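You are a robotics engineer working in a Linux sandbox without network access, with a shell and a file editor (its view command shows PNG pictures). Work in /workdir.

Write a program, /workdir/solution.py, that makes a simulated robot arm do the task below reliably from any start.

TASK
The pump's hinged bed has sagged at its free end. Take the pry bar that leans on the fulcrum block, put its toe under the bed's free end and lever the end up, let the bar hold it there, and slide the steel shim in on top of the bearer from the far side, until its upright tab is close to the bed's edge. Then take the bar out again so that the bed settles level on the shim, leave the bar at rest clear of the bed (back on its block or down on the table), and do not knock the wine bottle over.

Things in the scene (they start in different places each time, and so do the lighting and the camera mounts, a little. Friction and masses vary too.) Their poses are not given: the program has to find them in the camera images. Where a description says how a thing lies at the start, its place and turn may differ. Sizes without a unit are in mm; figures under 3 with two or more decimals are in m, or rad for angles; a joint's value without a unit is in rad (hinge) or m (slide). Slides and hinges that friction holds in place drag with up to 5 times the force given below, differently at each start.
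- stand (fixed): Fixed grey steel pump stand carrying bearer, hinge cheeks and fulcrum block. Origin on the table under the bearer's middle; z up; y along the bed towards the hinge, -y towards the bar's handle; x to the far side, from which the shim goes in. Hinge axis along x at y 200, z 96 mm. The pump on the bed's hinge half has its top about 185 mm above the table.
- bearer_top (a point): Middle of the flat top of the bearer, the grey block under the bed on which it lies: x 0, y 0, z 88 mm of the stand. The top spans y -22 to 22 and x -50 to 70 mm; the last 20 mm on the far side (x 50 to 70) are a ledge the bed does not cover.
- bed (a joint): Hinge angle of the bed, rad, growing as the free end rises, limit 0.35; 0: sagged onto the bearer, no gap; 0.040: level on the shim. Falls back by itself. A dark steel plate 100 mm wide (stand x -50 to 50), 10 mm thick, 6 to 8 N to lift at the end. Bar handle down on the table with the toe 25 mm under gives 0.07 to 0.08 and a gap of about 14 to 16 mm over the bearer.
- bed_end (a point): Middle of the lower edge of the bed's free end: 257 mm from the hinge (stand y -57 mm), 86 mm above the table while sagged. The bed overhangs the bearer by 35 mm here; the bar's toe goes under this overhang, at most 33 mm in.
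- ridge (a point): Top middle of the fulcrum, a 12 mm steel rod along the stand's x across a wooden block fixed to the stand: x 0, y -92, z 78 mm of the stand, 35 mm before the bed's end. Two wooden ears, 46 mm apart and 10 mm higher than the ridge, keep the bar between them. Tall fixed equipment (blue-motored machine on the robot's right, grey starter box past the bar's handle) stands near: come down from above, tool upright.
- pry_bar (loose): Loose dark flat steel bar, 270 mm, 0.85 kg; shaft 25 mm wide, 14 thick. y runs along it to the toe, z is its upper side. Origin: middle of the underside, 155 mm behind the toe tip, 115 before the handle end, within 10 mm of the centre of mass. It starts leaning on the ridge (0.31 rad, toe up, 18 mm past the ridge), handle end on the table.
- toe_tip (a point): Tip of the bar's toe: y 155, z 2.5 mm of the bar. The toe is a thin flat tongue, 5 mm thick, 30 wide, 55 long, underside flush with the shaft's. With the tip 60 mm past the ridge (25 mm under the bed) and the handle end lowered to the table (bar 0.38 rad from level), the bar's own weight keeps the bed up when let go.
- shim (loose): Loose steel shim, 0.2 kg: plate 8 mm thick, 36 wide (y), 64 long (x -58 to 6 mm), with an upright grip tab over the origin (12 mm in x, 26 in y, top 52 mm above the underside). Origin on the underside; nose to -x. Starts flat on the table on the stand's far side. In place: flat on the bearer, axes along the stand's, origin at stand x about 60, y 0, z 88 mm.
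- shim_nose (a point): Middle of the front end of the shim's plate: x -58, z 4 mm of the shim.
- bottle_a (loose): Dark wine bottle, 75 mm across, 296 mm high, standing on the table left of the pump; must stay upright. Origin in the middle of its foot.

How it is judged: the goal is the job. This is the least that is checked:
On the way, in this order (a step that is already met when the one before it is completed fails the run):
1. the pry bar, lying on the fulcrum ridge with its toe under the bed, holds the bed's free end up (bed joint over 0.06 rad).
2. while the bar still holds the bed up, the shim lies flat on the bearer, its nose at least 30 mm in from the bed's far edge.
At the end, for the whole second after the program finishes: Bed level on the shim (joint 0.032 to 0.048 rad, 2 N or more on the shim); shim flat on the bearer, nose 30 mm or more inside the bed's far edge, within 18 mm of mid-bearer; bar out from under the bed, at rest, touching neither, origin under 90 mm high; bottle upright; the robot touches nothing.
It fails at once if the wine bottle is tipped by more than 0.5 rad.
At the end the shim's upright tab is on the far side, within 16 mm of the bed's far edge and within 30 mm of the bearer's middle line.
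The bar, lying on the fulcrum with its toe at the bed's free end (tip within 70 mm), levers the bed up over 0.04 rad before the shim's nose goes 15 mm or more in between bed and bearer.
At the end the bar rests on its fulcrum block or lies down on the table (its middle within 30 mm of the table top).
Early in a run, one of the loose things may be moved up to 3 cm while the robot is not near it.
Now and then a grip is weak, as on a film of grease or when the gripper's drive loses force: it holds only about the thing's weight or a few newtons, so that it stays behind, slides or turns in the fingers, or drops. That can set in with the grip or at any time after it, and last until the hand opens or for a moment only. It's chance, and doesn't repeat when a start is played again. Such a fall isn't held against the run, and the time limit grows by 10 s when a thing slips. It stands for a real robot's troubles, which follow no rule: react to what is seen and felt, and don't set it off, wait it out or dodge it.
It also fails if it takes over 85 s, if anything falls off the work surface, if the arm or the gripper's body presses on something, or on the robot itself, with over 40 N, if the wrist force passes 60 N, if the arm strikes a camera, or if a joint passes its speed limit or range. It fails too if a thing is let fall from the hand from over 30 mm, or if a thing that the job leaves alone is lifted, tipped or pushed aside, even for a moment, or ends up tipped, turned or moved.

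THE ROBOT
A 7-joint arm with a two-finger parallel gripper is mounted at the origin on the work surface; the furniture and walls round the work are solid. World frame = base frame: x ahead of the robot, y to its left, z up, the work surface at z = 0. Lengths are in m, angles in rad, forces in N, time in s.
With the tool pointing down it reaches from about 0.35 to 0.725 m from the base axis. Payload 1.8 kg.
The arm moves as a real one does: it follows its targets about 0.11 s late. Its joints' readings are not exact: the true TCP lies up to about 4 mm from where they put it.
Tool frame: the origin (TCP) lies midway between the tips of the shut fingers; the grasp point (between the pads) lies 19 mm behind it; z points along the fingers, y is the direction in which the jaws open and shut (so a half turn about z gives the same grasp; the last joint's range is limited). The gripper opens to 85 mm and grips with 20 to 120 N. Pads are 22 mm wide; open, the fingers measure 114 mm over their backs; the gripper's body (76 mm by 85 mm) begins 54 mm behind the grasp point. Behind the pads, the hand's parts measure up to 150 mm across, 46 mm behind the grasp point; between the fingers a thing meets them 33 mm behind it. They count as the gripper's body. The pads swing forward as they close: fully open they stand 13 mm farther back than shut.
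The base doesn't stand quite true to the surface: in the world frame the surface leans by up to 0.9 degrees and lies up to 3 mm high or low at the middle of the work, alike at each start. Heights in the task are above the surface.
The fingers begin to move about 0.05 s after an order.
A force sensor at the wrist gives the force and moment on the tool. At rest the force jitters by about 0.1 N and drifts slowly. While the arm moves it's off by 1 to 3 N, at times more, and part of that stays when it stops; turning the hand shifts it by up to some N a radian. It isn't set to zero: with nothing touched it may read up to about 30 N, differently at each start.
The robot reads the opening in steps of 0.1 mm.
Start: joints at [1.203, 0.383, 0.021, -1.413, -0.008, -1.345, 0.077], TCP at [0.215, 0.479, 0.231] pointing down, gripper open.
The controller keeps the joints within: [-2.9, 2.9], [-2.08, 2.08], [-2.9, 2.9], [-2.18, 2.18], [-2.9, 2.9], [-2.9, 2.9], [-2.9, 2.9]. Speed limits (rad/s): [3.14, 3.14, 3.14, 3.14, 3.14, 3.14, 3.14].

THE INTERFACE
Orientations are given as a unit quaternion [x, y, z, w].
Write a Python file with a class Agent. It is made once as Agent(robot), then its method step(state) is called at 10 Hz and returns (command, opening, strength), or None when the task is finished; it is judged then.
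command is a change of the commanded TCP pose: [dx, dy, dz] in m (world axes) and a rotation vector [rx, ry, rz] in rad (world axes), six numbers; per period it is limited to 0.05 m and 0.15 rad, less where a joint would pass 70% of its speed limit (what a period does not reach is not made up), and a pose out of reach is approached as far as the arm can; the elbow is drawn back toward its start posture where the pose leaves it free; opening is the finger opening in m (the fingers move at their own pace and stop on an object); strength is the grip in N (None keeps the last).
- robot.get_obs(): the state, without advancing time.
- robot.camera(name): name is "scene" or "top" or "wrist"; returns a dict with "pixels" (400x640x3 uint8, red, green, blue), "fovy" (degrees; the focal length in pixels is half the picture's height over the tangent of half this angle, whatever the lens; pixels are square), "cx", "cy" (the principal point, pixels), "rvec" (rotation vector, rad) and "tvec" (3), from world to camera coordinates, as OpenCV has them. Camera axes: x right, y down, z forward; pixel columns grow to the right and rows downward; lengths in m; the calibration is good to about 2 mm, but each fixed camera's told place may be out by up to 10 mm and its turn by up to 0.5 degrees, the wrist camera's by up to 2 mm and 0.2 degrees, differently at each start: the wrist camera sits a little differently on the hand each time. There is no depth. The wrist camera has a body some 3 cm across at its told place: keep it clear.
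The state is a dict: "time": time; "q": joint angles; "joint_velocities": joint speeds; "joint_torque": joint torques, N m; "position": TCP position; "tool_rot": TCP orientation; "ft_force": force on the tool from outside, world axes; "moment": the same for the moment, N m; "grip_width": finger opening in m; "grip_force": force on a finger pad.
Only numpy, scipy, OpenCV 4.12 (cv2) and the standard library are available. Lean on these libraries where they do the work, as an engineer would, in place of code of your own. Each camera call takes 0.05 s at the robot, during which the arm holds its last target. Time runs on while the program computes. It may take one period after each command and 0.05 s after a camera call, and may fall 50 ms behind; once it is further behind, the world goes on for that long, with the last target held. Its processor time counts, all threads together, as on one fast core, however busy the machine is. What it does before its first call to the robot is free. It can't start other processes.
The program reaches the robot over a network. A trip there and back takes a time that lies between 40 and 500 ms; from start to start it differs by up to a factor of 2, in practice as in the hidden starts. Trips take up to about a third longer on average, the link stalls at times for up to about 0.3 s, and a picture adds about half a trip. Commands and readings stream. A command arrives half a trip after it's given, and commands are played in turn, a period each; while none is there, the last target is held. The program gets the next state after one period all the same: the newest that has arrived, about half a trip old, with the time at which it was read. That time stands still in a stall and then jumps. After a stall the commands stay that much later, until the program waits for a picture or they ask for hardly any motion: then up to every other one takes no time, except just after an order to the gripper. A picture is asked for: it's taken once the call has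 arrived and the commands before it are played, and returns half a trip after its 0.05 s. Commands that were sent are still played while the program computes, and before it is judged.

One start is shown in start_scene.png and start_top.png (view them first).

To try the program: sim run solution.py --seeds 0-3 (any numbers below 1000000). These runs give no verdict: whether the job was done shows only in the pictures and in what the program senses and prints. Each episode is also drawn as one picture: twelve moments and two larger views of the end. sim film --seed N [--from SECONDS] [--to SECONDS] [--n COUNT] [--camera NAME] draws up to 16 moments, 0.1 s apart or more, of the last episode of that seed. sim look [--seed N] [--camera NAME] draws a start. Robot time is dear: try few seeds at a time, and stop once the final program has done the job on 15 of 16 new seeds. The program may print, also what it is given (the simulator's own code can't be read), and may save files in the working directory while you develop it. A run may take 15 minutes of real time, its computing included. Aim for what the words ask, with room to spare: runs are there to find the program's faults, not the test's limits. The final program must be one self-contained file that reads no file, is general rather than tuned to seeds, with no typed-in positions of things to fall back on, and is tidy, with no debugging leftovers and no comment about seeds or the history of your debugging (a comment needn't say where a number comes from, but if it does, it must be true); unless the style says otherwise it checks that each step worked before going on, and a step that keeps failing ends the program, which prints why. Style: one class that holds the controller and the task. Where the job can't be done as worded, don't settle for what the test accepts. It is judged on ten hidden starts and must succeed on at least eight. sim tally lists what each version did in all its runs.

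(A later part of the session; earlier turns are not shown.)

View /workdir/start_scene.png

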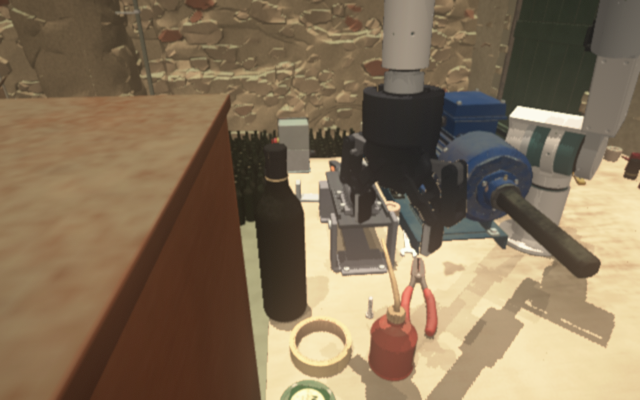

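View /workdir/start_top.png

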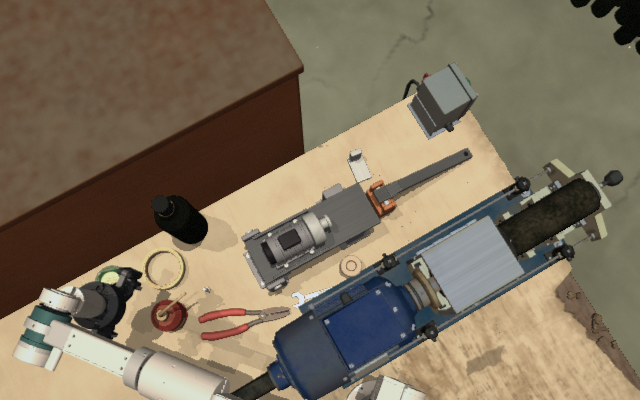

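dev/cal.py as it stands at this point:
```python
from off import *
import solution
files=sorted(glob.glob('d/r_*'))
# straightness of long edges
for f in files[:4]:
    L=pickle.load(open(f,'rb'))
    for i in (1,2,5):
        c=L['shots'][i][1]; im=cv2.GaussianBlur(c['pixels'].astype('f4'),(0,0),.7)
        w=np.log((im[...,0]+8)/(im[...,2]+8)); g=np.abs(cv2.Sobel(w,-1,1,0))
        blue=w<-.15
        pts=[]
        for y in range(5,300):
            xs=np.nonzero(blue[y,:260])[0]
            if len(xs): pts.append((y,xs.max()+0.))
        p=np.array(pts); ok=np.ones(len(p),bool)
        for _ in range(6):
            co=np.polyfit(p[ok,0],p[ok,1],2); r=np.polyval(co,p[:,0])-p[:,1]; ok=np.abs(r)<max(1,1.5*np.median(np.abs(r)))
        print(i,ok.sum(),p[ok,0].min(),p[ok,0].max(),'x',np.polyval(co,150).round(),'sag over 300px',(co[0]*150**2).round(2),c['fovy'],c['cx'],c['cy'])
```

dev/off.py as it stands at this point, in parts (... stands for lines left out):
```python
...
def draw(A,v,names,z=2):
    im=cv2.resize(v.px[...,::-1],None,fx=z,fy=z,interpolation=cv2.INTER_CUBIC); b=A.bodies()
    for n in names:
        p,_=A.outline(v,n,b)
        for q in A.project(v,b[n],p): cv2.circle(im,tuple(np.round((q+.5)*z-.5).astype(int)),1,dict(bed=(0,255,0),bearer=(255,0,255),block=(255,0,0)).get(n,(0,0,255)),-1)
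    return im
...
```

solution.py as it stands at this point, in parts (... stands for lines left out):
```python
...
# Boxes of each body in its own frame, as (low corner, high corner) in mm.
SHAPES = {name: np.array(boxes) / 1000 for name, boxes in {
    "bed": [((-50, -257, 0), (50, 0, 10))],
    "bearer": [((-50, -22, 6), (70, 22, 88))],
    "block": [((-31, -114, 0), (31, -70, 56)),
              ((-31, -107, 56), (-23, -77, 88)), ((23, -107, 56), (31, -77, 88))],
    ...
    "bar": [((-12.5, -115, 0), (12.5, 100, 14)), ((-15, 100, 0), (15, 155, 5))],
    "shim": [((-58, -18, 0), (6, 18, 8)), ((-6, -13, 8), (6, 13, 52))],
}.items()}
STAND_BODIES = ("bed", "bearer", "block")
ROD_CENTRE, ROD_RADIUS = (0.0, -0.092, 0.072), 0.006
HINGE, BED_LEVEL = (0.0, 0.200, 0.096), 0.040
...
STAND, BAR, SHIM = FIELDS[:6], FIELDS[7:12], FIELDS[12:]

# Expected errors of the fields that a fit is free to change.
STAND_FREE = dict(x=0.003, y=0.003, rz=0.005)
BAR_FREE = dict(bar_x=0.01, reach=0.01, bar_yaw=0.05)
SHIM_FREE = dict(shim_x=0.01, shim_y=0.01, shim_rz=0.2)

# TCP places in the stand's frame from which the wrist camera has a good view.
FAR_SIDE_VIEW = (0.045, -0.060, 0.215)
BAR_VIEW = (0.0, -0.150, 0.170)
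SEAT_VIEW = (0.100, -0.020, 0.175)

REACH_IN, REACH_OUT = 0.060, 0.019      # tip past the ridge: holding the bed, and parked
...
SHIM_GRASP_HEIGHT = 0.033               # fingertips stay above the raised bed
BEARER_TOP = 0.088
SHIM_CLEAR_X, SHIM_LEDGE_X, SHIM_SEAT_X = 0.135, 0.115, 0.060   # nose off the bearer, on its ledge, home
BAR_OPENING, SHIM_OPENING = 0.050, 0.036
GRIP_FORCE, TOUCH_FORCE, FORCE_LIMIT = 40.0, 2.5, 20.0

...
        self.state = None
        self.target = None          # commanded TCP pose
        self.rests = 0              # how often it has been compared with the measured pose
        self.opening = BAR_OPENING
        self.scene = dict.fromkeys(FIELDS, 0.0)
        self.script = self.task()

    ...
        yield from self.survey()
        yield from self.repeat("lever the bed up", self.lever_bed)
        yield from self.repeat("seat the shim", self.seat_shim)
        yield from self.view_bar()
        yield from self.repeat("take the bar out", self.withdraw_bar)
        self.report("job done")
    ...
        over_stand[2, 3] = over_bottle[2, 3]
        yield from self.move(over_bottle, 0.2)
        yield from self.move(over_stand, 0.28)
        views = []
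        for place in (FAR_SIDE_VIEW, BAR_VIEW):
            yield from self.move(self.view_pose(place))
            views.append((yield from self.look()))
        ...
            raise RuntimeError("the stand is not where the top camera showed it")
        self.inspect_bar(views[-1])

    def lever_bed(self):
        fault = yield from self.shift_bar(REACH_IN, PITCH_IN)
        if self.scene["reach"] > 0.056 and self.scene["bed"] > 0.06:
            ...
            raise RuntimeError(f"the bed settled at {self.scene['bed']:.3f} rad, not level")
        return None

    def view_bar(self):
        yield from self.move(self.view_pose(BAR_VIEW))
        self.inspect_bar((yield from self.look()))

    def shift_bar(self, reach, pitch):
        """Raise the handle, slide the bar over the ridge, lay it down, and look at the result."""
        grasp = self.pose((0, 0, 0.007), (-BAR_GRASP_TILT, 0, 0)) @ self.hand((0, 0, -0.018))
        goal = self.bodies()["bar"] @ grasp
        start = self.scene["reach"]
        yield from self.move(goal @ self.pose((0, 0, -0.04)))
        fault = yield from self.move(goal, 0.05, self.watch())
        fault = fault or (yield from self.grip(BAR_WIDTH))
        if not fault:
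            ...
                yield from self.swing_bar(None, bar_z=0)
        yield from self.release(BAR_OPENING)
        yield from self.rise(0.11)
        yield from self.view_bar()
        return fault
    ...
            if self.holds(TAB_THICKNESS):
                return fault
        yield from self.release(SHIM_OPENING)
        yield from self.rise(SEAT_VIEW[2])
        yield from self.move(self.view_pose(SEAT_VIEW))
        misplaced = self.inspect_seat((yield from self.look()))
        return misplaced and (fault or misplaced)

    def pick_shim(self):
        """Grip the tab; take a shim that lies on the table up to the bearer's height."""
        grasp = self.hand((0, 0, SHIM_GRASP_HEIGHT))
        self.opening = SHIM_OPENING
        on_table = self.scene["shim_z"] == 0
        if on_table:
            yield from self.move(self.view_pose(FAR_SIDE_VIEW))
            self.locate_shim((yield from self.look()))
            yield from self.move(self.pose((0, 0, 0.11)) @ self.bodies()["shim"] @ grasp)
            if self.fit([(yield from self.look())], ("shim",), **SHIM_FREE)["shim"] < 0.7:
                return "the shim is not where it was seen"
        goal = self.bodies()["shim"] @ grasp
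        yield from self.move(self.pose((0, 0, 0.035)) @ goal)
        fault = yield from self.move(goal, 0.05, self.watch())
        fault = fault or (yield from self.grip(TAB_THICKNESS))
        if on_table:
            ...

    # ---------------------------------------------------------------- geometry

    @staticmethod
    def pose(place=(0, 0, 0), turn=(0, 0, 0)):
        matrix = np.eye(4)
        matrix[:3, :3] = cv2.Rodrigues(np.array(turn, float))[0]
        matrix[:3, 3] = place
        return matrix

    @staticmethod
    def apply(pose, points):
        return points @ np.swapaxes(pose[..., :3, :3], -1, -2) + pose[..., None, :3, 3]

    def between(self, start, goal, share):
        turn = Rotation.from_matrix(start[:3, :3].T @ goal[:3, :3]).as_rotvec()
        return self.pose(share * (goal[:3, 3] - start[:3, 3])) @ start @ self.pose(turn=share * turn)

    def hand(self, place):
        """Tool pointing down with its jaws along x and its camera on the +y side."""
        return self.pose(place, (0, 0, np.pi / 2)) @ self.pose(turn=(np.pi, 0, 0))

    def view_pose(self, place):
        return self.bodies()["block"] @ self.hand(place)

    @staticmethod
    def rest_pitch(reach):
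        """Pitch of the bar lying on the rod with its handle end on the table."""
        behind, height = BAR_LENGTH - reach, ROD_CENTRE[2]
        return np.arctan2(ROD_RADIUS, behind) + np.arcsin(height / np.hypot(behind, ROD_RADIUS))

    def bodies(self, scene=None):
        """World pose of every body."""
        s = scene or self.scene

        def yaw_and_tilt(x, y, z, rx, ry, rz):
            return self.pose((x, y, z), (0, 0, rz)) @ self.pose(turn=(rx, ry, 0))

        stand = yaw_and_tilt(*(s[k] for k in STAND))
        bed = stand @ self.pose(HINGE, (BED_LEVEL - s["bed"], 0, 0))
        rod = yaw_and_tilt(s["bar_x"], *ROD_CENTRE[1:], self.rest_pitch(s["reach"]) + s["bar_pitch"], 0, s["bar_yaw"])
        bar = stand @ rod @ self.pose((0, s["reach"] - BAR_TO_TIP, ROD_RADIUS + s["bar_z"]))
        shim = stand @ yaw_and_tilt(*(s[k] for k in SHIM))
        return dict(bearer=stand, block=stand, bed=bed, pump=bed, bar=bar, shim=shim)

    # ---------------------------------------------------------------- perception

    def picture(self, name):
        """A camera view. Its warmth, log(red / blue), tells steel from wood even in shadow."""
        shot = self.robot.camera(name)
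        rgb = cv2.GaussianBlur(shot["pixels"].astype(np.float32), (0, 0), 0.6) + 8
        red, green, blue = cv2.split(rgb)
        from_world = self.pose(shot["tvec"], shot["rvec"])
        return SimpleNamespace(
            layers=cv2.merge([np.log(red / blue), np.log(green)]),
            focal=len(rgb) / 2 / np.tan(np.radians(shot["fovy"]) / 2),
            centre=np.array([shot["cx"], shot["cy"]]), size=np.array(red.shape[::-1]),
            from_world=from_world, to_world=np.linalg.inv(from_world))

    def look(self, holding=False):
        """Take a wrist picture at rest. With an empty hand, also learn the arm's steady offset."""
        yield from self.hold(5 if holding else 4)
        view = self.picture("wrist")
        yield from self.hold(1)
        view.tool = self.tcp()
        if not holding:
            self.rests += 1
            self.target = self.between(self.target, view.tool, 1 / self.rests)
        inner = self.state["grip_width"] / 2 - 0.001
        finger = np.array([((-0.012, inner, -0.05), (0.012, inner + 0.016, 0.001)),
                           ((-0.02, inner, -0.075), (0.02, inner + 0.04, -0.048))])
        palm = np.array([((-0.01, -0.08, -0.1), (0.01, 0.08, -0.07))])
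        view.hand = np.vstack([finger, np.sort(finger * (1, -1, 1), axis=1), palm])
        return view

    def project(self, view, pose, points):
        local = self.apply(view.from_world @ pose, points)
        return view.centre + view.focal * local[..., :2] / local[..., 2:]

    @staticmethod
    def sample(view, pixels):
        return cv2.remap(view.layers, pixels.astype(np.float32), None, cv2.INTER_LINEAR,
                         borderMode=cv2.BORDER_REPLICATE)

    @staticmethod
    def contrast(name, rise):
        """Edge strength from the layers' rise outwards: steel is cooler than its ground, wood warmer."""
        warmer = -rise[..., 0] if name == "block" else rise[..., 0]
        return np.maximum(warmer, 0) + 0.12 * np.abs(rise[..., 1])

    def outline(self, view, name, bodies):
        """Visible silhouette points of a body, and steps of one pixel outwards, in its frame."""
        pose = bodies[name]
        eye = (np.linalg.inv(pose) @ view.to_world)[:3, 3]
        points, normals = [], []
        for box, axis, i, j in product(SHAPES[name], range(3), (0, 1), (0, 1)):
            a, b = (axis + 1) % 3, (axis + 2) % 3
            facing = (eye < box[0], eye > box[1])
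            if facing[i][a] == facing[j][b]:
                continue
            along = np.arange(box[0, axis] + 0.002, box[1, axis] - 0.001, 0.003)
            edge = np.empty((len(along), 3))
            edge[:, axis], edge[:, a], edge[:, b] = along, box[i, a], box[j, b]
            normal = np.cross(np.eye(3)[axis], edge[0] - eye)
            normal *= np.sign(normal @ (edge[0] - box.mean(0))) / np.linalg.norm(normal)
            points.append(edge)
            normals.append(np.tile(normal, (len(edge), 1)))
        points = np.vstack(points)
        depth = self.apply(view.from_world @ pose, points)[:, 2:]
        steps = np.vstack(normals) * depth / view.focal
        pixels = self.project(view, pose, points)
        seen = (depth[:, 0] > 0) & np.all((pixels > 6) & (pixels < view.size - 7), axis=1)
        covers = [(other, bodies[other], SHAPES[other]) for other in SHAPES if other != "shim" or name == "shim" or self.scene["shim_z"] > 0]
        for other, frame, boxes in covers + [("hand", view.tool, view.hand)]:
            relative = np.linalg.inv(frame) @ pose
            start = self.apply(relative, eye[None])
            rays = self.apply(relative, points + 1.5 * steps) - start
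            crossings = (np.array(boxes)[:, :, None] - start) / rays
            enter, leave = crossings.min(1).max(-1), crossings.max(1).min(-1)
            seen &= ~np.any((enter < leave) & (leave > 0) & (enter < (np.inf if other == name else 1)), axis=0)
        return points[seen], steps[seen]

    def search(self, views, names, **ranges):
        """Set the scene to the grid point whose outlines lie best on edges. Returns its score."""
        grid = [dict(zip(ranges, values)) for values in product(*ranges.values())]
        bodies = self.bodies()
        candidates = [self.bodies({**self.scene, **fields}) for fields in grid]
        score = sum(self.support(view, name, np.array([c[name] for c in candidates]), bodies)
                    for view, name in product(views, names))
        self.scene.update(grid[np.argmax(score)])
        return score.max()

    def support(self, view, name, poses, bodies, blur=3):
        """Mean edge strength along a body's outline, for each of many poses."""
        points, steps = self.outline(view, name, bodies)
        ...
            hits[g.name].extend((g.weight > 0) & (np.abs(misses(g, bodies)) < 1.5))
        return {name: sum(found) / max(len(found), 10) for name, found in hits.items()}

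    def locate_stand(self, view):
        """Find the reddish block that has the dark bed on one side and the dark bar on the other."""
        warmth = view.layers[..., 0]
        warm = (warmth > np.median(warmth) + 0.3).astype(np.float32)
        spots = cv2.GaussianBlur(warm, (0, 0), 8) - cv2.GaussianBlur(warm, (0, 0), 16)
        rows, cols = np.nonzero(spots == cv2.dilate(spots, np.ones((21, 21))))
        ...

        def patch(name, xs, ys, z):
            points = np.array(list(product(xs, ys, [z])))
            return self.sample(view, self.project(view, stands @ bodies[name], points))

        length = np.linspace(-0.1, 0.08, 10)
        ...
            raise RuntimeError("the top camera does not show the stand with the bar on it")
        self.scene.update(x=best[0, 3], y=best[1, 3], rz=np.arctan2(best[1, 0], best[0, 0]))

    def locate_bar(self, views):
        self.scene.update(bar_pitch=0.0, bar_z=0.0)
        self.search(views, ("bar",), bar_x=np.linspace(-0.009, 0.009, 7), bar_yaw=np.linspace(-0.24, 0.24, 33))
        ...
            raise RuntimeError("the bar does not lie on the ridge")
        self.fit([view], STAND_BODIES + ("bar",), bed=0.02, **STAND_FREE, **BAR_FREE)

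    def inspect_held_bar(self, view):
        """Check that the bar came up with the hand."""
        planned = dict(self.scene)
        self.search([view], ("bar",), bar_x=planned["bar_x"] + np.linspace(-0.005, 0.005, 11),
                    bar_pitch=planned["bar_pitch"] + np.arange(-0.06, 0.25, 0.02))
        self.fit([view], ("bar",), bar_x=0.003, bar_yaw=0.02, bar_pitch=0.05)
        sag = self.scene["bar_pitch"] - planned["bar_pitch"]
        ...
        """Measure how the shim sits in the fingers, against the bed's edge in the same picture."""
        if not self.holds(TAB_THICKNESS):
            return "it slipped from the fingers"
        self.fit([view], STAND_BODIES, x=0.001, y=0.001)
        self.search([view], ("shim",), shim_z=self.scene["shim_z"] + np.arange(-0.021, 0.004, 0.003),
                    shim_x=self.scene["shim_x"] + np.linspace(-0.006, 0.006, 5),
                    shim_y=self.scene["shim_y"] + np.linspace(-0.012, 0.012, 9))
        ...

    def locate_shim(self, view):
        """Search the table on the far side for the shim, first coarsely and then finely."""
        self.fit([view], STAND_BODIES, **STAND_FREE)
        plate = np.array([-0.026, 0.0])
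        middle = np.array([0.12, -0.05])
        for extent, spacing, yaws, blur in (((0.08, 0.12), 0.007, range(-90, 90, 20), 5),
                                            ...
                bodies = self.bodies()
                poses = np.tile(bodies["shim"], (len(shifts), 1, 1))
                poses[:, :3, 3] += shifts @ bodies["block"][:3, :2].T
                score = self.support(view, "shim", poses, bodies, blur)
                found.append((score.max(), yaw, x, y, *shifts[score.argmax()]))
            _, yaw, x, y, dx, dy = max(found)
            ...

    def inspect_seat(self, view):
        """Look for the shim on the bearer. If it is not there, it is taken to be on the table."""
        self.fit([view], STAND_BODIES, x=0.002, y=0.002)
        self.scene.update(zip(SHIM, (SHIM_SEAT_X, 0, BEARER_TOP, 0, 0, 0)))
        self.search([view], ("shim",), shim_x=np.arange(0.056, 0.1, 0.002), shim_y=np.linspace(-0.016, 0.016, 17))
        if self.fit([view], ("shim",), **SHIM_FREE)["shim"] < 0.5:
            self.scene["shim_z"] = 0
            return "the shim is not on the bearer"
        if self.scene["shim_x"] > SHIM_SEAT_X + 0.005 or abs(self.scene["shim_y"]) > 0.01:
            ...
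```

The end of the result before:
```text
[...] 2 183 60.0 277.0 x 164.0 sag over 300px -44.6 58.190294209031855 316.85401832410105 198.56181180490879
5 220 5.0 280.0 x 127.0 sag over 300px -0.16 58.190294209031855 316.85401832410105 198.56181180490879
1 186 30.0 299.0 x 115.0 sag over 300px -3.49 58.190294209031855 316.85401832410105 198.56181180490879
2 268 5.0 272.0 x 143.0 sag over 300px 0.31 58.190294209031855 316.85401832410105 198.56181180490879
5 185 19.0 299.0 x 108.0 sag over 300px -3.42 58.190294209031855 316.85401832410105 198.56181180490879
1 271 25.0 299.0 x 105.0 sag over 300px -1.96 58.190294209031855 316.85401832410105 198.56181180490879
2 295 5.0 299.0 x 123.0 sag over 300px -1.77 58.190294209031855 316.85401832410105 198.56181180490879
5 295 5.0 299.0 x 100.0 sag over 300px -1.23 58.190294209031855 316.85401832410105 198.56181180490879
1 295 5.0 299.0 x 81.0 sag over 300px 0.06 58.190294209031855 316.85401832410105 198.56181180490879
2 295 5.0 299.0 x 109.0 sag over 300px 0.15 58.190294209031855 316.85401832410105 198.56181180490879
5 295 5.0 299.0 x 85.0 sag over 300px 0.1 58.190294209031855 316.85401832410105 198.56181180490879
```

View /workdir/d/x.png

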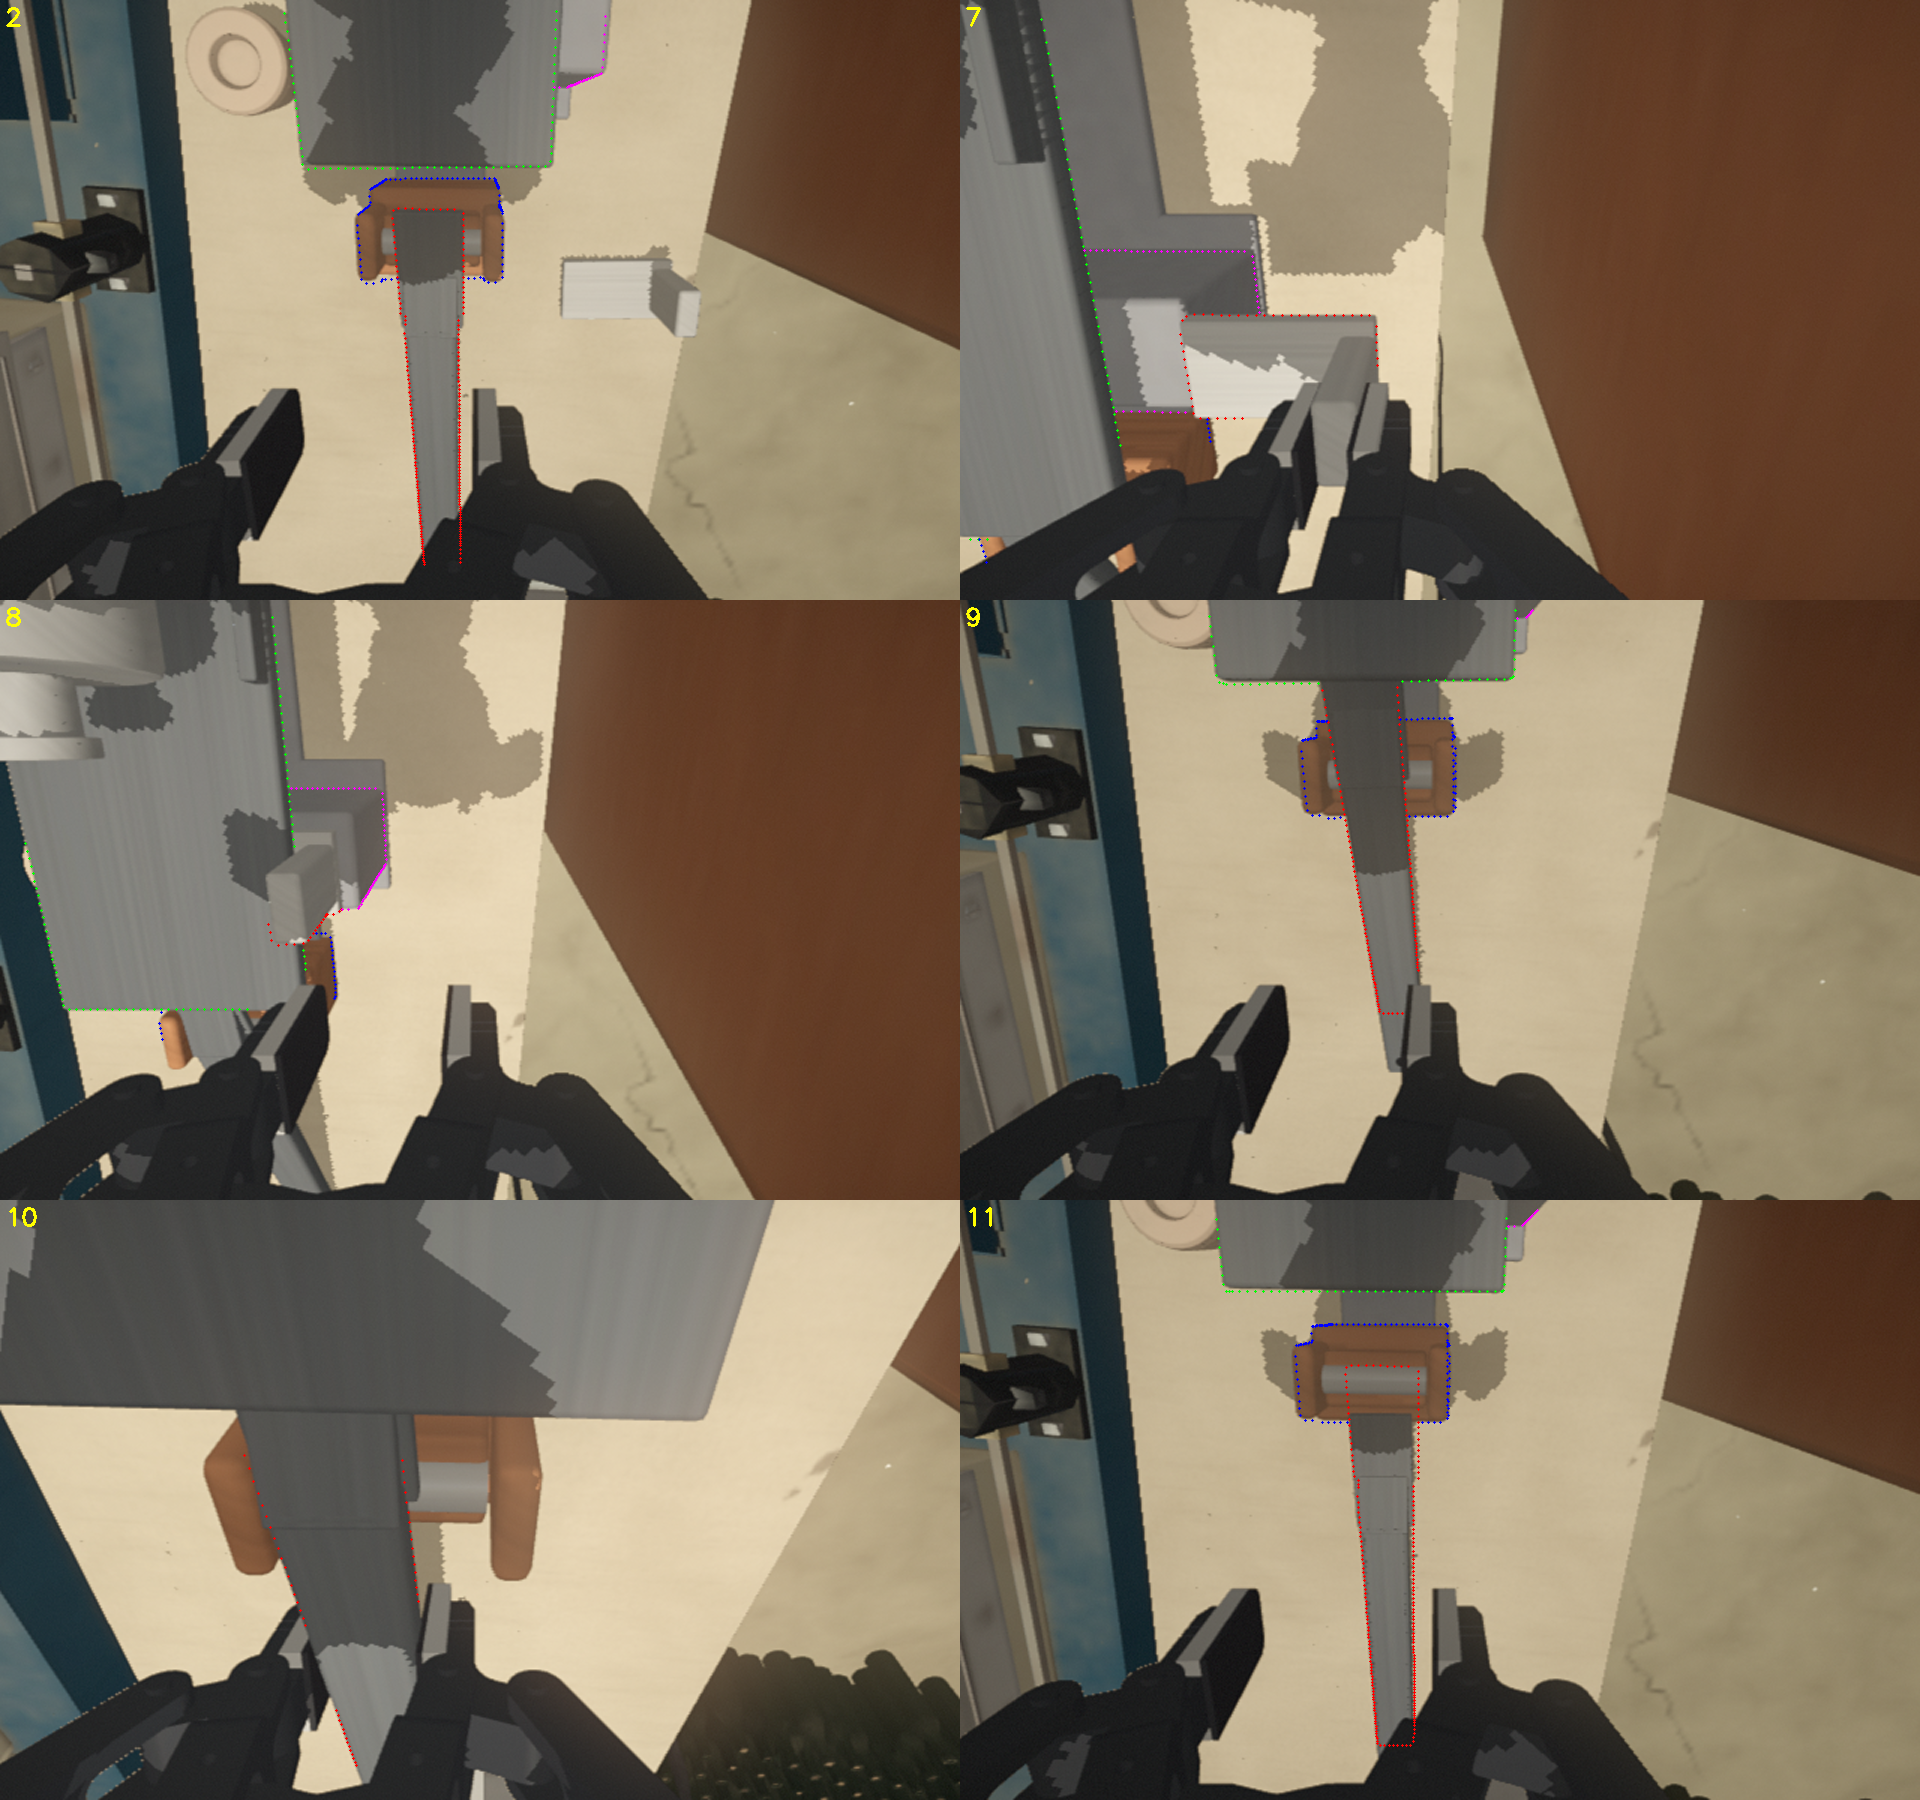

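```bash
cd /workdir; cat > dev/ed.py <<'E'
s=open('/workdir/solution.py').read()
def sub(a,b,new):
    global s
    i=s.index(a); j=s.index(b,i) if b else len(s); s=s[:i]+new+s[j:]
def rep(a,b):
    global s
    assert a in s,a
    s=s.replace(a,b)
def save(): open('/workdir/solution.py','w').write(s)
E
python3 - <<'E'
import sys; sys.path.insert(0,'dev')
from ed import *
rep('''    "bearer": [((-50, -22, 6), (70, 22, 88))],''','''    "bearer": [((-50, -22, 6), (70, 22, 88)), ((-52, -40, 0), (72, 40, 6))],''')
rep('STAND_BODIES = (','''EDGE_RADIUS = dict(bed=0.0015, bearer=0.002, block=0.002, bar=0.001, shim=0.001)
STAND_BODIES = (''')
sub('    def picture(self','    def look(','''    def picture(self, name):
        shot = self.robot.camera(name)
        rgb = cv2.GaussianBlur(shot["pixels"].astype(np.float32), (0, 0), 0.6) + 8
        from_world = self.pose(shot["tvec"], shot["rvec"])
        return SimpleNamespace(
            rgb=rgb, focal=len(rgb) / 2 / np.tan(np.radians(shot["fovy"]) / 2),
            centre=np.array([shot["cx"], shot["cy"]]), size=np.array(rgb.shape[1::-1]),
            from_world=from_world, to_world=np.linalg.inv(from_world), against_table=False)

''')
sub('    @staticmethod\n    def sample','    def locate_stand','''    @staticmethod
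    def sample(image, pixels):
        return cv2.remap(image, pixels.astype(np.float32), None, cv2.INTER_LINEAR, borderMode=cv2.BORDER_REPLICATE)

    @staticmethod
    def contrast(name, rise):
        """Edge strength from the relative rise of red, green and blue outwards.

        Mostly the change of warmth, which a shadow leaves alone: steel is cooler than the
        table, and the wooden block is warmer.
        """
        warmer = rise[..., 0] - rise[..., 2]
        return np.maximum(-warmer if name == "block" else warmer, 0) + 0.12 * np.abs(rise[..., 1])

    def outline(self, view, name, bodies):
        """A body's visible silhouette in its own frame: points, one-pixel steps outwards, edge axes."""
        pose, radius = bodies[name], EDGE_RADIUS[name]
        eye = (np.linalg.inv(pose) @ view.to_world)[:3, 3]
        parts = []
        for box, axis, i, j in product(SHAPES[name], range(3), (0, 1), (0, 1)):
            a, b = (axis + 1) % 3, (axis + 2) % 3
            facing = (eye < box[0], eye > box[1])
            if facing[i][a] == facing[j][b]:
                continue
            core = box + [[radius], [-radius]]
            along = np.arange(core[0, axis] + 0.001, core[1, axis], 0.003)
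            edge = np.empty((len(along), 3))
            edge[:, axis], edge[:, a], edge[:, b] = along, core[i, a], core[j, b]
            normal = np.cross(np.eye(3)[axis], edge[0] - eye)
            normal *= np.sign(normal @ (edge[0] - box.mean(0))) / np.linalg.norm(normal)
            parts.append((edge + radius * normal, np.tile(normal, (len(edge), 1)), np.full(len(edge), axis)))
        points, normals, axes = map(np.concatenate, zip(*parts))
        depth = self.apply(view.from_world @ pose, points)[:, 2:]
        steps = normals * depth / view.focal
        pixels = self.project(view, pose, points)
        seen = (depth[:, 0] > 0) & np.all((pixels > 6) & (pixels < view.size - 7), axis=1)

        covers = {other: (bodies[other], SHAPES[other]) for other in SHAPES}
        covers["hand"] = (view.tool, view.hand)
        if name != "shim" and self.scene["shim_z"] == 0:
            del covers["shim"]
        for other, (frame, boxes) in covers.items():
            relative = np.linalg.inv(frame) @ pose
            start = self.apply(relative, eye[None])
            rays = self.apply(relative, points + 1.5 * steps + radius * normals) - start
            crossings = (boxes[:, :, None] - start) / rays
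            enter, leave = crossings.min(1).max(-1), crossings.max(1).min(-1)
            beyond = np.inf if other == name or view.against_table else 1
            seen &= ~np.any((enter < leave) & (leave > 0) & (enter < beyond), axis=0)
        return points[seen], steps[seen], axes[seen]

    def support(self, view, name, bodies, poses, blur=3):
        """Edge strength along a body's outline for each of many poses; all edge directions count alike."""
        points, steps, axes = self.outline(view, name, bodies)
        if not len(points):
            return np.zeros(len(poses))
        outer, inner = (self.sample(view.rgb, self.project(view, poses, points + k * steps)) for k in (blur, -blur))
        strength = np.minimum(self.contrast(name, 2 * (outer - inner) / (outer + inner)), 0.25)
        return strength @ (np.where(axes == 2, 0.3, 1) / (np.bincount(axes)[axes] + 3))

    def search(self, views, names, **ranges):
        """Set fields to the grid point whose outlines lie best on edges.

        The outlines are worked out afresh for each value of the first field only.
        """
        first, *others = ranges
        found = []
        for value in ranges[first]:
            scene = {**self.scene, first: value}
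            grid = [{**scene, **dict(zip(others, values))} for values in product(*(ranges[k] for k in others))]
            candidates = [self.bodies(point) for point in grid]
            score = sum(self.support(view, name, self.bodies(scene), np.array([c[name] for c in candidates]))
                        for view, name in product(views, names))
            found.append((score.max(), grid[score.argmax()]))
        self.scene = max(found, key=lambda entry: entry[0])[1]

    def edges(self, view, name, bodies, span):
        """For each outline point the strongest edge within span pixels across the outline."""
        points, steps, axes = self.outline(view, name, bodies)
        if not len(points):
            return None
        pixels, outside, ahead = (self.project(view, bodies[name], points + step)
                                  for step in (0, steps, 0.001 * np.eye(3)[axes]))
        normals = (ahead - pixels)[:, ::-1] * (1, -1)
        normals *= (np.sign(np.sum(normals * (outside - pixels), 1)) / np.linalg.norm(normals, axis=1))[:, None]
        offsets = np.arange(-span - 1.5, span + 1.6, 0.5)
        profile = self.sample(view.rgb, pixels[:, None] + offsets[:, None] * normals[:, None])
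        strength = self.contrast(name, (profile[:, 4:] - profile[:, :-4]) / profile.mean(1, keepdims=True))
        peak = strength[:, 1:-1].argmax(1) + 1
        low, top, high = (strength[np.arange(len(peak)), peak + k] for k in (-1, 0, 1))
        offset = offsets[peak + 2] + 0.25 * (high - low) / np.maximum(2 * top - low - high, 1e-6)
        weight = np.where((top > 0.025) & (top >= low) & (top >= high), np.sqrt(np.minimum(top / 0.2, 1)), 0)
        return SimpleNamespace(view=view, name=name, points=points, axes=axes, normals=normals, weight=weight,
                               found=pixels + np.clip(offset, -span, span)[:, None] * normals)

    def misses(self, edges, bodies):
        pixels = self.project(edges.view, bodies[edges.name], edges.points)
        return np.sum((pixels - edges.found) * edges.normals, 1)

    def fit(self, views, names, **spread):
        """Refine the fields whose expected errors are given.

        Returns for each body how much of its outline lies on edges, along the worse of its x and y.
        """
        prior = np.array([self.scene[k] for k in spread])
        sigma = np.array(list(spread.values()))

        def residuals(change):
            bodies = self.bodies({**self.scene, **dict(zip(spread, prior + change * sigma))})
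            return np.concatenate([change] + [g.weight * np.arctan(3 / span * self.misses(g, bodies)) for g in groups])

        change = np.zeros(len(spread))
        for span in (6, 4, 2):
            bodies = self.bodies()
            groups = [g for view, name in product(views, names) if (g := self.edges(view, name, bodies, span))]
            change = least_squares(residuals, change, ftol=1e-3, max_nfev=10).x
            self.scene.update(zip(spread, prior + change * sigma))
        bodies = self.bodies()
        hits = {key: [] for key in product(names, (0, 1))}
        for g, axis in product(groups, (0, 1)):
            hits[g.name, axis].extend(((g.weight > 0) & (np.abs(self.misses(g, bodies)) < 1.8))[g.axes == axis])
        return {name: min(sum(hits[name, axis]) / max(len(hits[name, axis]), 5) for axis in (0, 1)) for name in names}

''')
rep('''        warmth = view.layers[..., 0]
''','''        red, green, blue = cv2.split(np.log(view.rgb))
        warmth = red - blue
        layers = cv2.merge([warmth, green])
''')
rep("return self.sample(view, self.project(view, stands","return self.sample(layers, self.project(view, stands")
rep('self.support(view, "shim", poses, bodies, blur)','self.support(view, "shim", bodies, poses, blur)')
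rep('STAND_FREE = dict(x=0.003, y=0.003, rz=0.005)\nBAR_FREE = dict(bar_x=0.01, reach=0.01,','STAND_FREE = dict(x=0.003, y=0.003)\nBAR_FREE = dict(bar_x=0.005, reach=0.002,')
rep("BAR_VIEW = (0.0, -0.150, 0.170)\nSEAT_VIEW = (0.100, -0.020, 0.175)","BAR_VIEW = (0.005, -0.145, 0.180)\nSEAT_VIEW = (-0.030, -0.040, 0.205)")
rep("BAR_OPENING, SHIM_OPENING = 0.050, 0.036","VIEW_OPENING, BAR_OPENING, SHIM_OPENING = 0.085, 0.050, 0.036")
rep("        self.opening = BAR_OPENING\n        self.scene =","        self.opening = VIEW_OPENING\n        self.scene =")
sub('        views = []\n','    def lever_bed','''        views = [(yield from self.look_from(FAR_SIDE_VIEW))]
        shifts = np.arange(-0.036, 0.037, 0.003)
        self.search(views, ("bed", "block"), rz=self.scene["rz"] + np.array([-0.04, 0, 0.04]),
                    x=self.scene["x"] + shifts, y=self.scene["y"] + shifts)
        self.fit(views, STAND_BODIES, x=0.01, y=0.01, z=0.005, rz=0.05)
        views.append((yield from self.look_from(BAR_VIEW)))
        self.fit(views, STAND_BODIES, x=0.01, y=0.01, z=0.005, rz=0.05)
        self.locate_bar(views[1:])
        match = self.fit(views, STAND_BODIES + ("bar",), x=0.01, y=0.01, z=0.005,
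                         rx=0.004, ry=0.004, rz=0.05, **BAR_FREE)
        if match["block"] < 0.4:
            raise RuntimeError("the stand is not where the top camera showed it")
        self.inspect_bar(views[1])

''')
sub('    def view_bar','    def shift_bar','')
rep("yield from self.view_bar()","self.inspect_bar((yield from self.look_from(BAR_VIEW)))")
rep('''        start = self.scene["reach"]
''','''        start = self.scene["reach"]
        self.opening = BAR_OPENING
''')
rep('''        yield from self.rise(SEAT_VIEW[2])
        yield from self.move(self.view_pose(SEAT_VIEW))
        misplaced = self.inspect_seat((yield from self.look()))''','''        yield from self.rise(0.17)
        misplaced = self.inspect_seat((yield from self.look_from(SEAT_VIEW)))''')
rep('''        self.opening = SHIM_OPENING
        on_table = self.scene["shim_z"] == 0
        if on_table:
            yield from self.move(self.view_pose(FAR_SIDE_VIEW))
            self.locate_shim((yield from self.look()))
''','''        on_table = self.scene["shim_z"] == 0
        if on_table:
            self.locate_shim((yield from self.look_from(FAR_SIDE_VIEW)))
''')
rep('''        goal = self.bodies()["shim"] @ grasp
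        yield from self.move(self.pose((0, 0, 0.035)) @ goal)''','''        goal = self.bodies()["shim"] @ grasp
        self.opening = SHIM_OPENING
        yield from self.move(self.pose((0, 0, 0.035)) @ goal)''')
rep('''    def look(self, h''','''    def look_from(self, place):
        self.opening = VIEW_OPENING
        yield from self.move(self.view_pose(place))
        return (yield from self.look())

    def look(self, h''')
rep("((-0.02, inner, -0.075), (0.02, inner + 0.04, -0.048))","((-0.02, inner - 0.004, -0.075), (0.02, inner + 0.04, -0.048))")
sub('    def locate_bar','    def inspect_held_bar','''    def register(self, view):
        """Shift the stand to where this view sees it: the arm's readings err by a few mm."""
        shifts = np.linspace(-0.006, 0.006, 9)
        self.search([view], STAND_BODIES, bed=[self.scene["bed"]], x=self.scene["x"] + shifts, y=self.scene["y"] + shifts)
        self.fit([view], STAND_BODIES, **STAND_FREE)

    def locate_bar(self, views):
        self.scene.update(bar_pitch=0.0, bar_z=0.0)
        self.search(views, ("bar",), reach=[self.scene["reach"]], bar_x=np.linspace(-0.009, 0.009, 7),
                    bar_yaw=np.linspace(-0.24, 0.24, 33))
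        self.search(views, ("bar",), reach=np.arange(0.0, 0.072, 0.002))
        return self.fit(views, ("bar",), **BAR_FREE)["bar"]

    def inspect_bar(self, view):
        """Measure the resting bar and the bed's angle."""
        self.search([view], ("bed",), bed=np.arange(0.0, 0.11, 0.01))
        self.register(view)
        if self.locate_bar([view]) < 0.4:
            raise RuntimeError("the bar is not seen lying on the ridge")
        self.fit([view], ("bed",), bed=0.02, x=0.0005, y=0.0005)

''')
rep('''        self.search([view], ("bar",), bar_x=planned["bar_x"] + np.linspace(-0.005, 0.005, 11),
                    bar_pitch=planned["bar_pitch"] + np.arange(-0.06, 0.25, 0.02))''','''        self.search([view], ("bar",), bar_pitch=planned["bar_pitch"] + np.arange(-0.06, 0.25, 0.02),
                    bar_x=planned["bar_x"] + np.linspace(-0.005, 0.005, 11))''')
rep("        self.fit([view], STAND_BODIES, x=0.001, y=0.001)\n","        self.register(view)\n")
rep('''        self.fit([view], STAND_BODIES, **STAND_FREE)
        plate''','''        self.register(view)
        plate''')
rep('''        self.fit([view], STAND_BODIES, x=0.002, y=0.002)
        self.scene.update(zip(SHIM, (SHIM_SEAT_X, 0, BEARER_TOP, 0, 0, 0)))
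''','''        self.scene.update(zip(SHIM, (SHIM_SEAT_X, 0, BEARER_TOP, 0, 0, 0)))
        self.register(view)
        view.against_table = True
''')
save()
E
sed -i 's/p,_=A.outline/p,_,_=A.outline/' dev/off.py
cat > dev/cal.py <<'E'
from off import *
import solution, collections
res=collections.defaultdict(list)
for f in sorted(glob.glob('d/r_*'))[:int(sys.argv[1])]:
    L=pickle.load(open(f,'rb')); A=Agent(rb); V={}; sc={}
    for views,names,k,before,after,m,t in L['fits']:
        for v in views:
            rb.c=L['shots'][v[0]][1]; w=A.picture('w'); w.tool,w.hand,w.px=v[1],np.array(v[2]),rb.c['pixels']; V[v[0]]=w; sc[v[0]]=after
    A.scene=dict(L['fits'][2][4]); A.scene.update(rx=0,ry=0)
    m=A.fit([V[1],V[2]],STAND_BODIES+('bar',),x=0.01, y=0.01, z=0.005,rx=0.004, ry=0.004, rz=0.05, **BAR_FREE)
    print(fmt(A.scene,STAND+BAR[:3]),{k:round(float(x),2) for k,x in m.items()})
    base=dict(A.scene)
    for i in (1,2,4,5,7,8):
        A.scene={**sc[i],**{k:base[k] for k in STAND}}
        if i<3: A.scene=dict(base)
        A.register(V[i]); m=A.fit([V[i]],STAND_BODIES,bed=.02,**STAND_FREE)
        d=R.from_rotvec([0,0,-base['rz']]).apply([A.scene['x']-base['x'],A.scene['y']-base['y'],0])*1000
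        print('  ',i,d[:2].round(1),fmt(A.scene,['bed']),{k:round(float(x),2) for k,x in m.items()})
        b=A.bodies()
        for n in STAND_BODIES+(('bar',) if i<3 else ()):
            g=A.edges(V[i],n,b,4)
            if not g: continue
            r=-A.misses(g,b)
            for p,ax,ri,w in zip(g.points,g.axes,r,g.weight):
                if w>0:
                    q=np.round(p*1000/3)*3; q[ax]=np.nan; res[n,str(q),i].append(ri)
for k in sorted(res):
    if len(res[k])>12: print(k,len(res[k]),np.median(res[k]).round(1),end=' | ' )
E
python3 dev/cal.py 4
```

```text
x=449.6 y=20.7 z=0.1 rx=-10.6 ry=8.2 rz=420.6 bar_x=0.1 reach=19.5 bar_yaw=6.2 {'bed': 0.95, 'bearer': 0.58, 'block': 0.68, 'bar': 0.78}
   1 [ 0.  -0.2] bed=1.3 {'bed': 1.0, 'bearer': 0.64, 'block': 0.9}
   2 [-0.1  0. ] bed=-6.3 {'bed': 0.77, 'bearer': 0.0, 'block': 0.64}
   4 [0.2 0.2] bed=87.4 {'bed': 0.72, 'bearer': 0.0, 'block': 0.72}
   5 [0.3 0.1] bed=89.4 {'bed': 0.75, 'bearer': 0.34, 'block': 0.44}
   7 [-1.  -4.4] bed=76.3 {'bed': 0.2, 'bearer': 0.5, 'block': 0.0}
   8 [ 1.3 -0.5] bed=90.5 {'bed': 0.87, 'bearer': 0.2, 'block': 0.2}
x=431.1 y=79.2 z=-0.7 rx=-11.0 ry=-1.2 rz=515.6 bar_x=-0.9 reach=19.9 bar_yaw=-14.4 {'bed': 0.88, 'bearer': 0.47, 'block': 0.79, 'bar': 0.75}
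   1 [-0.  -0.3] bed=-0.4 {'bed': 0.96, 'bearer': 0.5, 'block': 0.92}
   2 [-0.9  0.2] bed=-14.6 {'bed': 0.6, 'bearer': 0.0, 'block': 0.41}
   4 [-0.3  0.6] bed=73.8 {'bed': 0.91, 'bearer': 0.0, 'block': 0.5}
   5 [-0.1 -0.3] bed=76.2 {'bed': 0.88, 'bearer': 0.34, 'block': 0.95}
   7 [-1.7 -3.5] bed=68.5 {'bed': 0.57, 'bearer': 0.63, 'block': 0.0}
   8 [0.6 0.4] bed=85.8 {'bed': 0.64, 'bearer': 0.23, 'block': 0.0}
x=397.8 y=146.0 z=-2.1 rx=-7.5 ry=6.7 rz=587.5 bar_x=-1.3 reach=19.8 bar_yaw=-8.1 {'bed': 0.87, 'bearer': 0.25, 'block': 0.56, 'bar': 0.9}
   1 [-0.  -0.6] bed=-0.2 {'bed': 0.85, 'bearer': 0.43, 'block': 0.75}
   2 [-0.1  0.2] bed=-3.2 {'bed': 0.94, 'bearer': 0.0, 'block': 0.55}
   4 [0.3 0.3] bed=88.3 {'bed': 0.69, 'bearer': 0.0, 'block': 0.72}
   5 [-0. -0.] bed=83.3 {'bed': 0.75, 'bearer': 0.36, 'block': 0.5}
   7 [-1.5 -3.8] bed=73.6 {'bed': 0.6, 'bearer': 0.64, 'block': 0.0}
   8 [-0.1 -0.6] bed=82.7 {'bed': 0.64, 'bearer': 0.23, 'block': 0.0}
x=455.2 y=97.9 z=-2.3 rx=-9.6 ry=5.3 rz=431.8 bar_x=2.3 reach=19.4 bar_yaw=-23.1 {'bed': 1.0, 'bearer': 0.54, 'block': 0.5, 'bar': 0.86}
   1 [ 0.1 -0.2] bed=1.9 {'bed': 1.0, 'bearer': 0.64, 'block': 0.57}
   2 [-0.1  0. ] bed=-2.1 {'bed': 1.0, 'bearer': 0.0, 'block': 0.42}
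   4 [0.4 0.3] bed=80.7 {'bed': 0.72, 'bearer': 0.0, 'block': 0.72}
   5 [0.3 0.3] bed=79.4 {'bed': 1.0, 'bearer': 0.47, 'block': 0.47}
   7 [-1.8 -3.6] bed=66.6 {'bed': 0.6, 'bearer': 0.61, 'block': 0.0}
   8 [-1.7 -3.9] bed=71.1 {'bed': 0.04, 'bearer': 0.58, 'block': 0.67}
('bar', '[  nan -114.   15.]', 2) 13 0.4 | ('bar', '[ nan 156.   0.]', 1) 36 -0.8 | ('bar', '[ nan 156.   0.]', 2) 36 0.0 | ('bar', '[-12.  nan  12.]', 1) 221 -0.2 | ('bar', '[-12.  nan  12.]', 2) 283 -0.6 | ('bar', '[-15.  nan   3.]', 1) 68 0.1 | ('bar', '[-15.  nan   3.]', 2) 72 -0.5 | ('bar', '[12. nan  0.]', 1) 256 -1.5 | ('bar', '[12. nan  0.]', 2) 232 -0.2 | ('bar', '[15. nan  0.]', 1) 67 -0.7 | ('bar', '[15. nan  0.]', 2) 72 0.3 | ('bearer', '[ 69. -21.  nan]', 2) 94 -0.1 | ('bearer', '[ 69. -21.  nan]', 4) 42 -0.0 | ('bearer', '[ 69. -21.  nan]', 5) 52 0.1 | ('bearer', '[ 69. -21.  nan]', 8) 48 -0.1 | ('bearer', '[ nan -21.  87.]', 1) 18 1.0 | ('bearer', '[ nan -21.  87.]', 5) 14 2.5 | ('bearer', '[ nan -21.  87.]', 7) 27 -0.5 | ('bearer', '[ nan -39.   3.]', 1) 24 -1.0 | ('bearer', '[ nan -39.   3.]', 5) 37 -0.4 | ('bearer', '[ nan -39.   6.]', 8) 14 -0.4 | ('bearer', '[69. 18. nan]', 5) 52 0.5 | ('bearer', '[69. 21. nan]', 1) 93 -0.0 | ('bearer', '[69. nan  9.]', 5) 26 0.0 | ('bearer', '[69. nan  9.]', 8) 39 0.5 | ('bearer', '[69. nan 87.]', 1) 52 -0.0 | ('bearer', '[69. nan 87.]', 5) 26 -0.2 | ('bearer', '[72. nan  0.]', 7) 67 -0.0 | ('bearer', '[72. nan  3.]', 1) 100 -1.1 | ('bearer', '[72. nan  3.]', 2) 27 -1.6 | ('bearer', '[72. nan  3.]', 4) 28 -2.3 | ('bearer', '[72. nan  3.]', 5) 100 -2.1 | ('bearer', '[72. nan  3.]', 8) 100 -2.1 | ('bearer', '[nan 39.  3.]', 1) 31 -4.0 | ('bearer', '[nan 39.  3.]', 7) 58 -0.4 | ('bearer', '[nan 39.  3.]', 8) 19 -0.3 | ('bed', '[  nan -258.    0.]', 4) 121 -0.2 | ('bed', '[  nan -258.    9.]', 1) 128 0.1 | ('bed', '[  nan -258.    9.]', 2) 124 -0.5 | ('bed', '[  nan -258.    9.]', 5) 110 0.2 | ('bed', '[  nan -258.    9.]', 8) 61 -0.1 | ('bed', '[-51.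  nan   9.]', 1) 106 -0.1 | ('bed', '[-51.  nan   9.]', 2) 53 0.0 | ('bed', '[-51.  nan   9.]', 4) 26 -0.1 | ('bed', '[-51.  nan   9.]', 5) 116 -0.1 | ('bed', '[-51.  nan   9.]', 8) 82 0.1 | ('bed', '[51. nan  0.]', 1) 173 0.0 | ('bed', '[51. nan  0.]', 5) 156 -0.1 | ('bed', '[51. nan  0.]', 7) 184 0.9 | ('bed', '[51. nan  0.]', 8) 140 0.2 | ('bed', '[51. nan  9.]', 2) 46 0.5 | ('bed', '[51. nan  9.]', 4) 26 -1.1 | ('block', '[  30. -105.   nan]', 1) 36 0.4 | ('block', '[  30. -105.   nan]', 5) 36 0.6 | ('block', '[  30. -111.   nan]', 1) 34 0.2 | ('block', '[  30. -114.   nan]', 1) 34 0.3 | ('block', '[  30. -114.   nan]', 5) 68 0.2 | ('block', '[  30. -114.   nan]', 8) 18 0.6 | ('block', '[  nan -114.   54.]', 1) 18 -1.2 | ('block', '[  nan -114.   54.]', 2) 32 -1.2 | ('block', '[  nan -114.   54.]', 4) 36 -0.5 | ('block', '[  nan -114.   54.]', 5) 19 -0.6 | ('block', '[ -24. -105.   nan]', 1) 21 -1.3 | ('block', '[ -24. -105.   nan]', 5) 13 -1.1 | ('block', '[ 30. -69.  nan]', 2) 17 -0.3 | ('block', '[ 30. -72.  nan]', 2) 51 -0.1 | ('block', '[ 30. -72.  nan]', 4) 68 -0.8 | ('block', '[ 30. -78.  nan]', 2) 36 0.3 | ('block', '[ 30. -78.  nan]', 4) 36 0.0 | ('block', '[ nan -69.   3.]', 2) 76 -1.0 | ('block', '[ nan -69.   3.]', 4) 29 -1.4 | ('block', '[-30.  nan  87.]', 1) 23 1.6 | ('block', '[-30.  nan  87.]', 2) 36 1.8 | ('block', '[-30.  nan  87.]', 4) 36 2.5 | ('block', '[-30.  nan  87.]', 5) 36 2.0 | ('block', '[-30.  nan  87.]', 7) 17 1.7 | ('block', '[-30. -69.  nan]', 2) 68 -0.4 | ('block', '[-30. -69.  nan]', 4) 15 -0.6 | ('block', '[-30. -78.  nan]', 1) 36 0.4 | ('block', '[-30. -78.  nan]', 2) 36 0.1 | ('block', '[-30. -78.  nan]', 4) 33 -0.1 | ('block', '[-30. -78.  nan]', 5) 29 0.1 | ('block', '[30. nan  0.]', 7) 16 1.6 | ('block', '[30. nan  0.]', 8) 39 0.2 | ('block', '[30. nan  3.]', 1) 31 0.2 | ('block', '[30. nan  3.]', 5) 23 0.0 | ('block', '[30. nan 54.]', 2) 41 2.7 | ('block', '[30. nan 54.]', 4) 52 1.2 | ('block', '[30. nan 87.]', 2) 36 0.9 |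 ('block', '[30. nan 87.]', 4) 36 0.2 |
```

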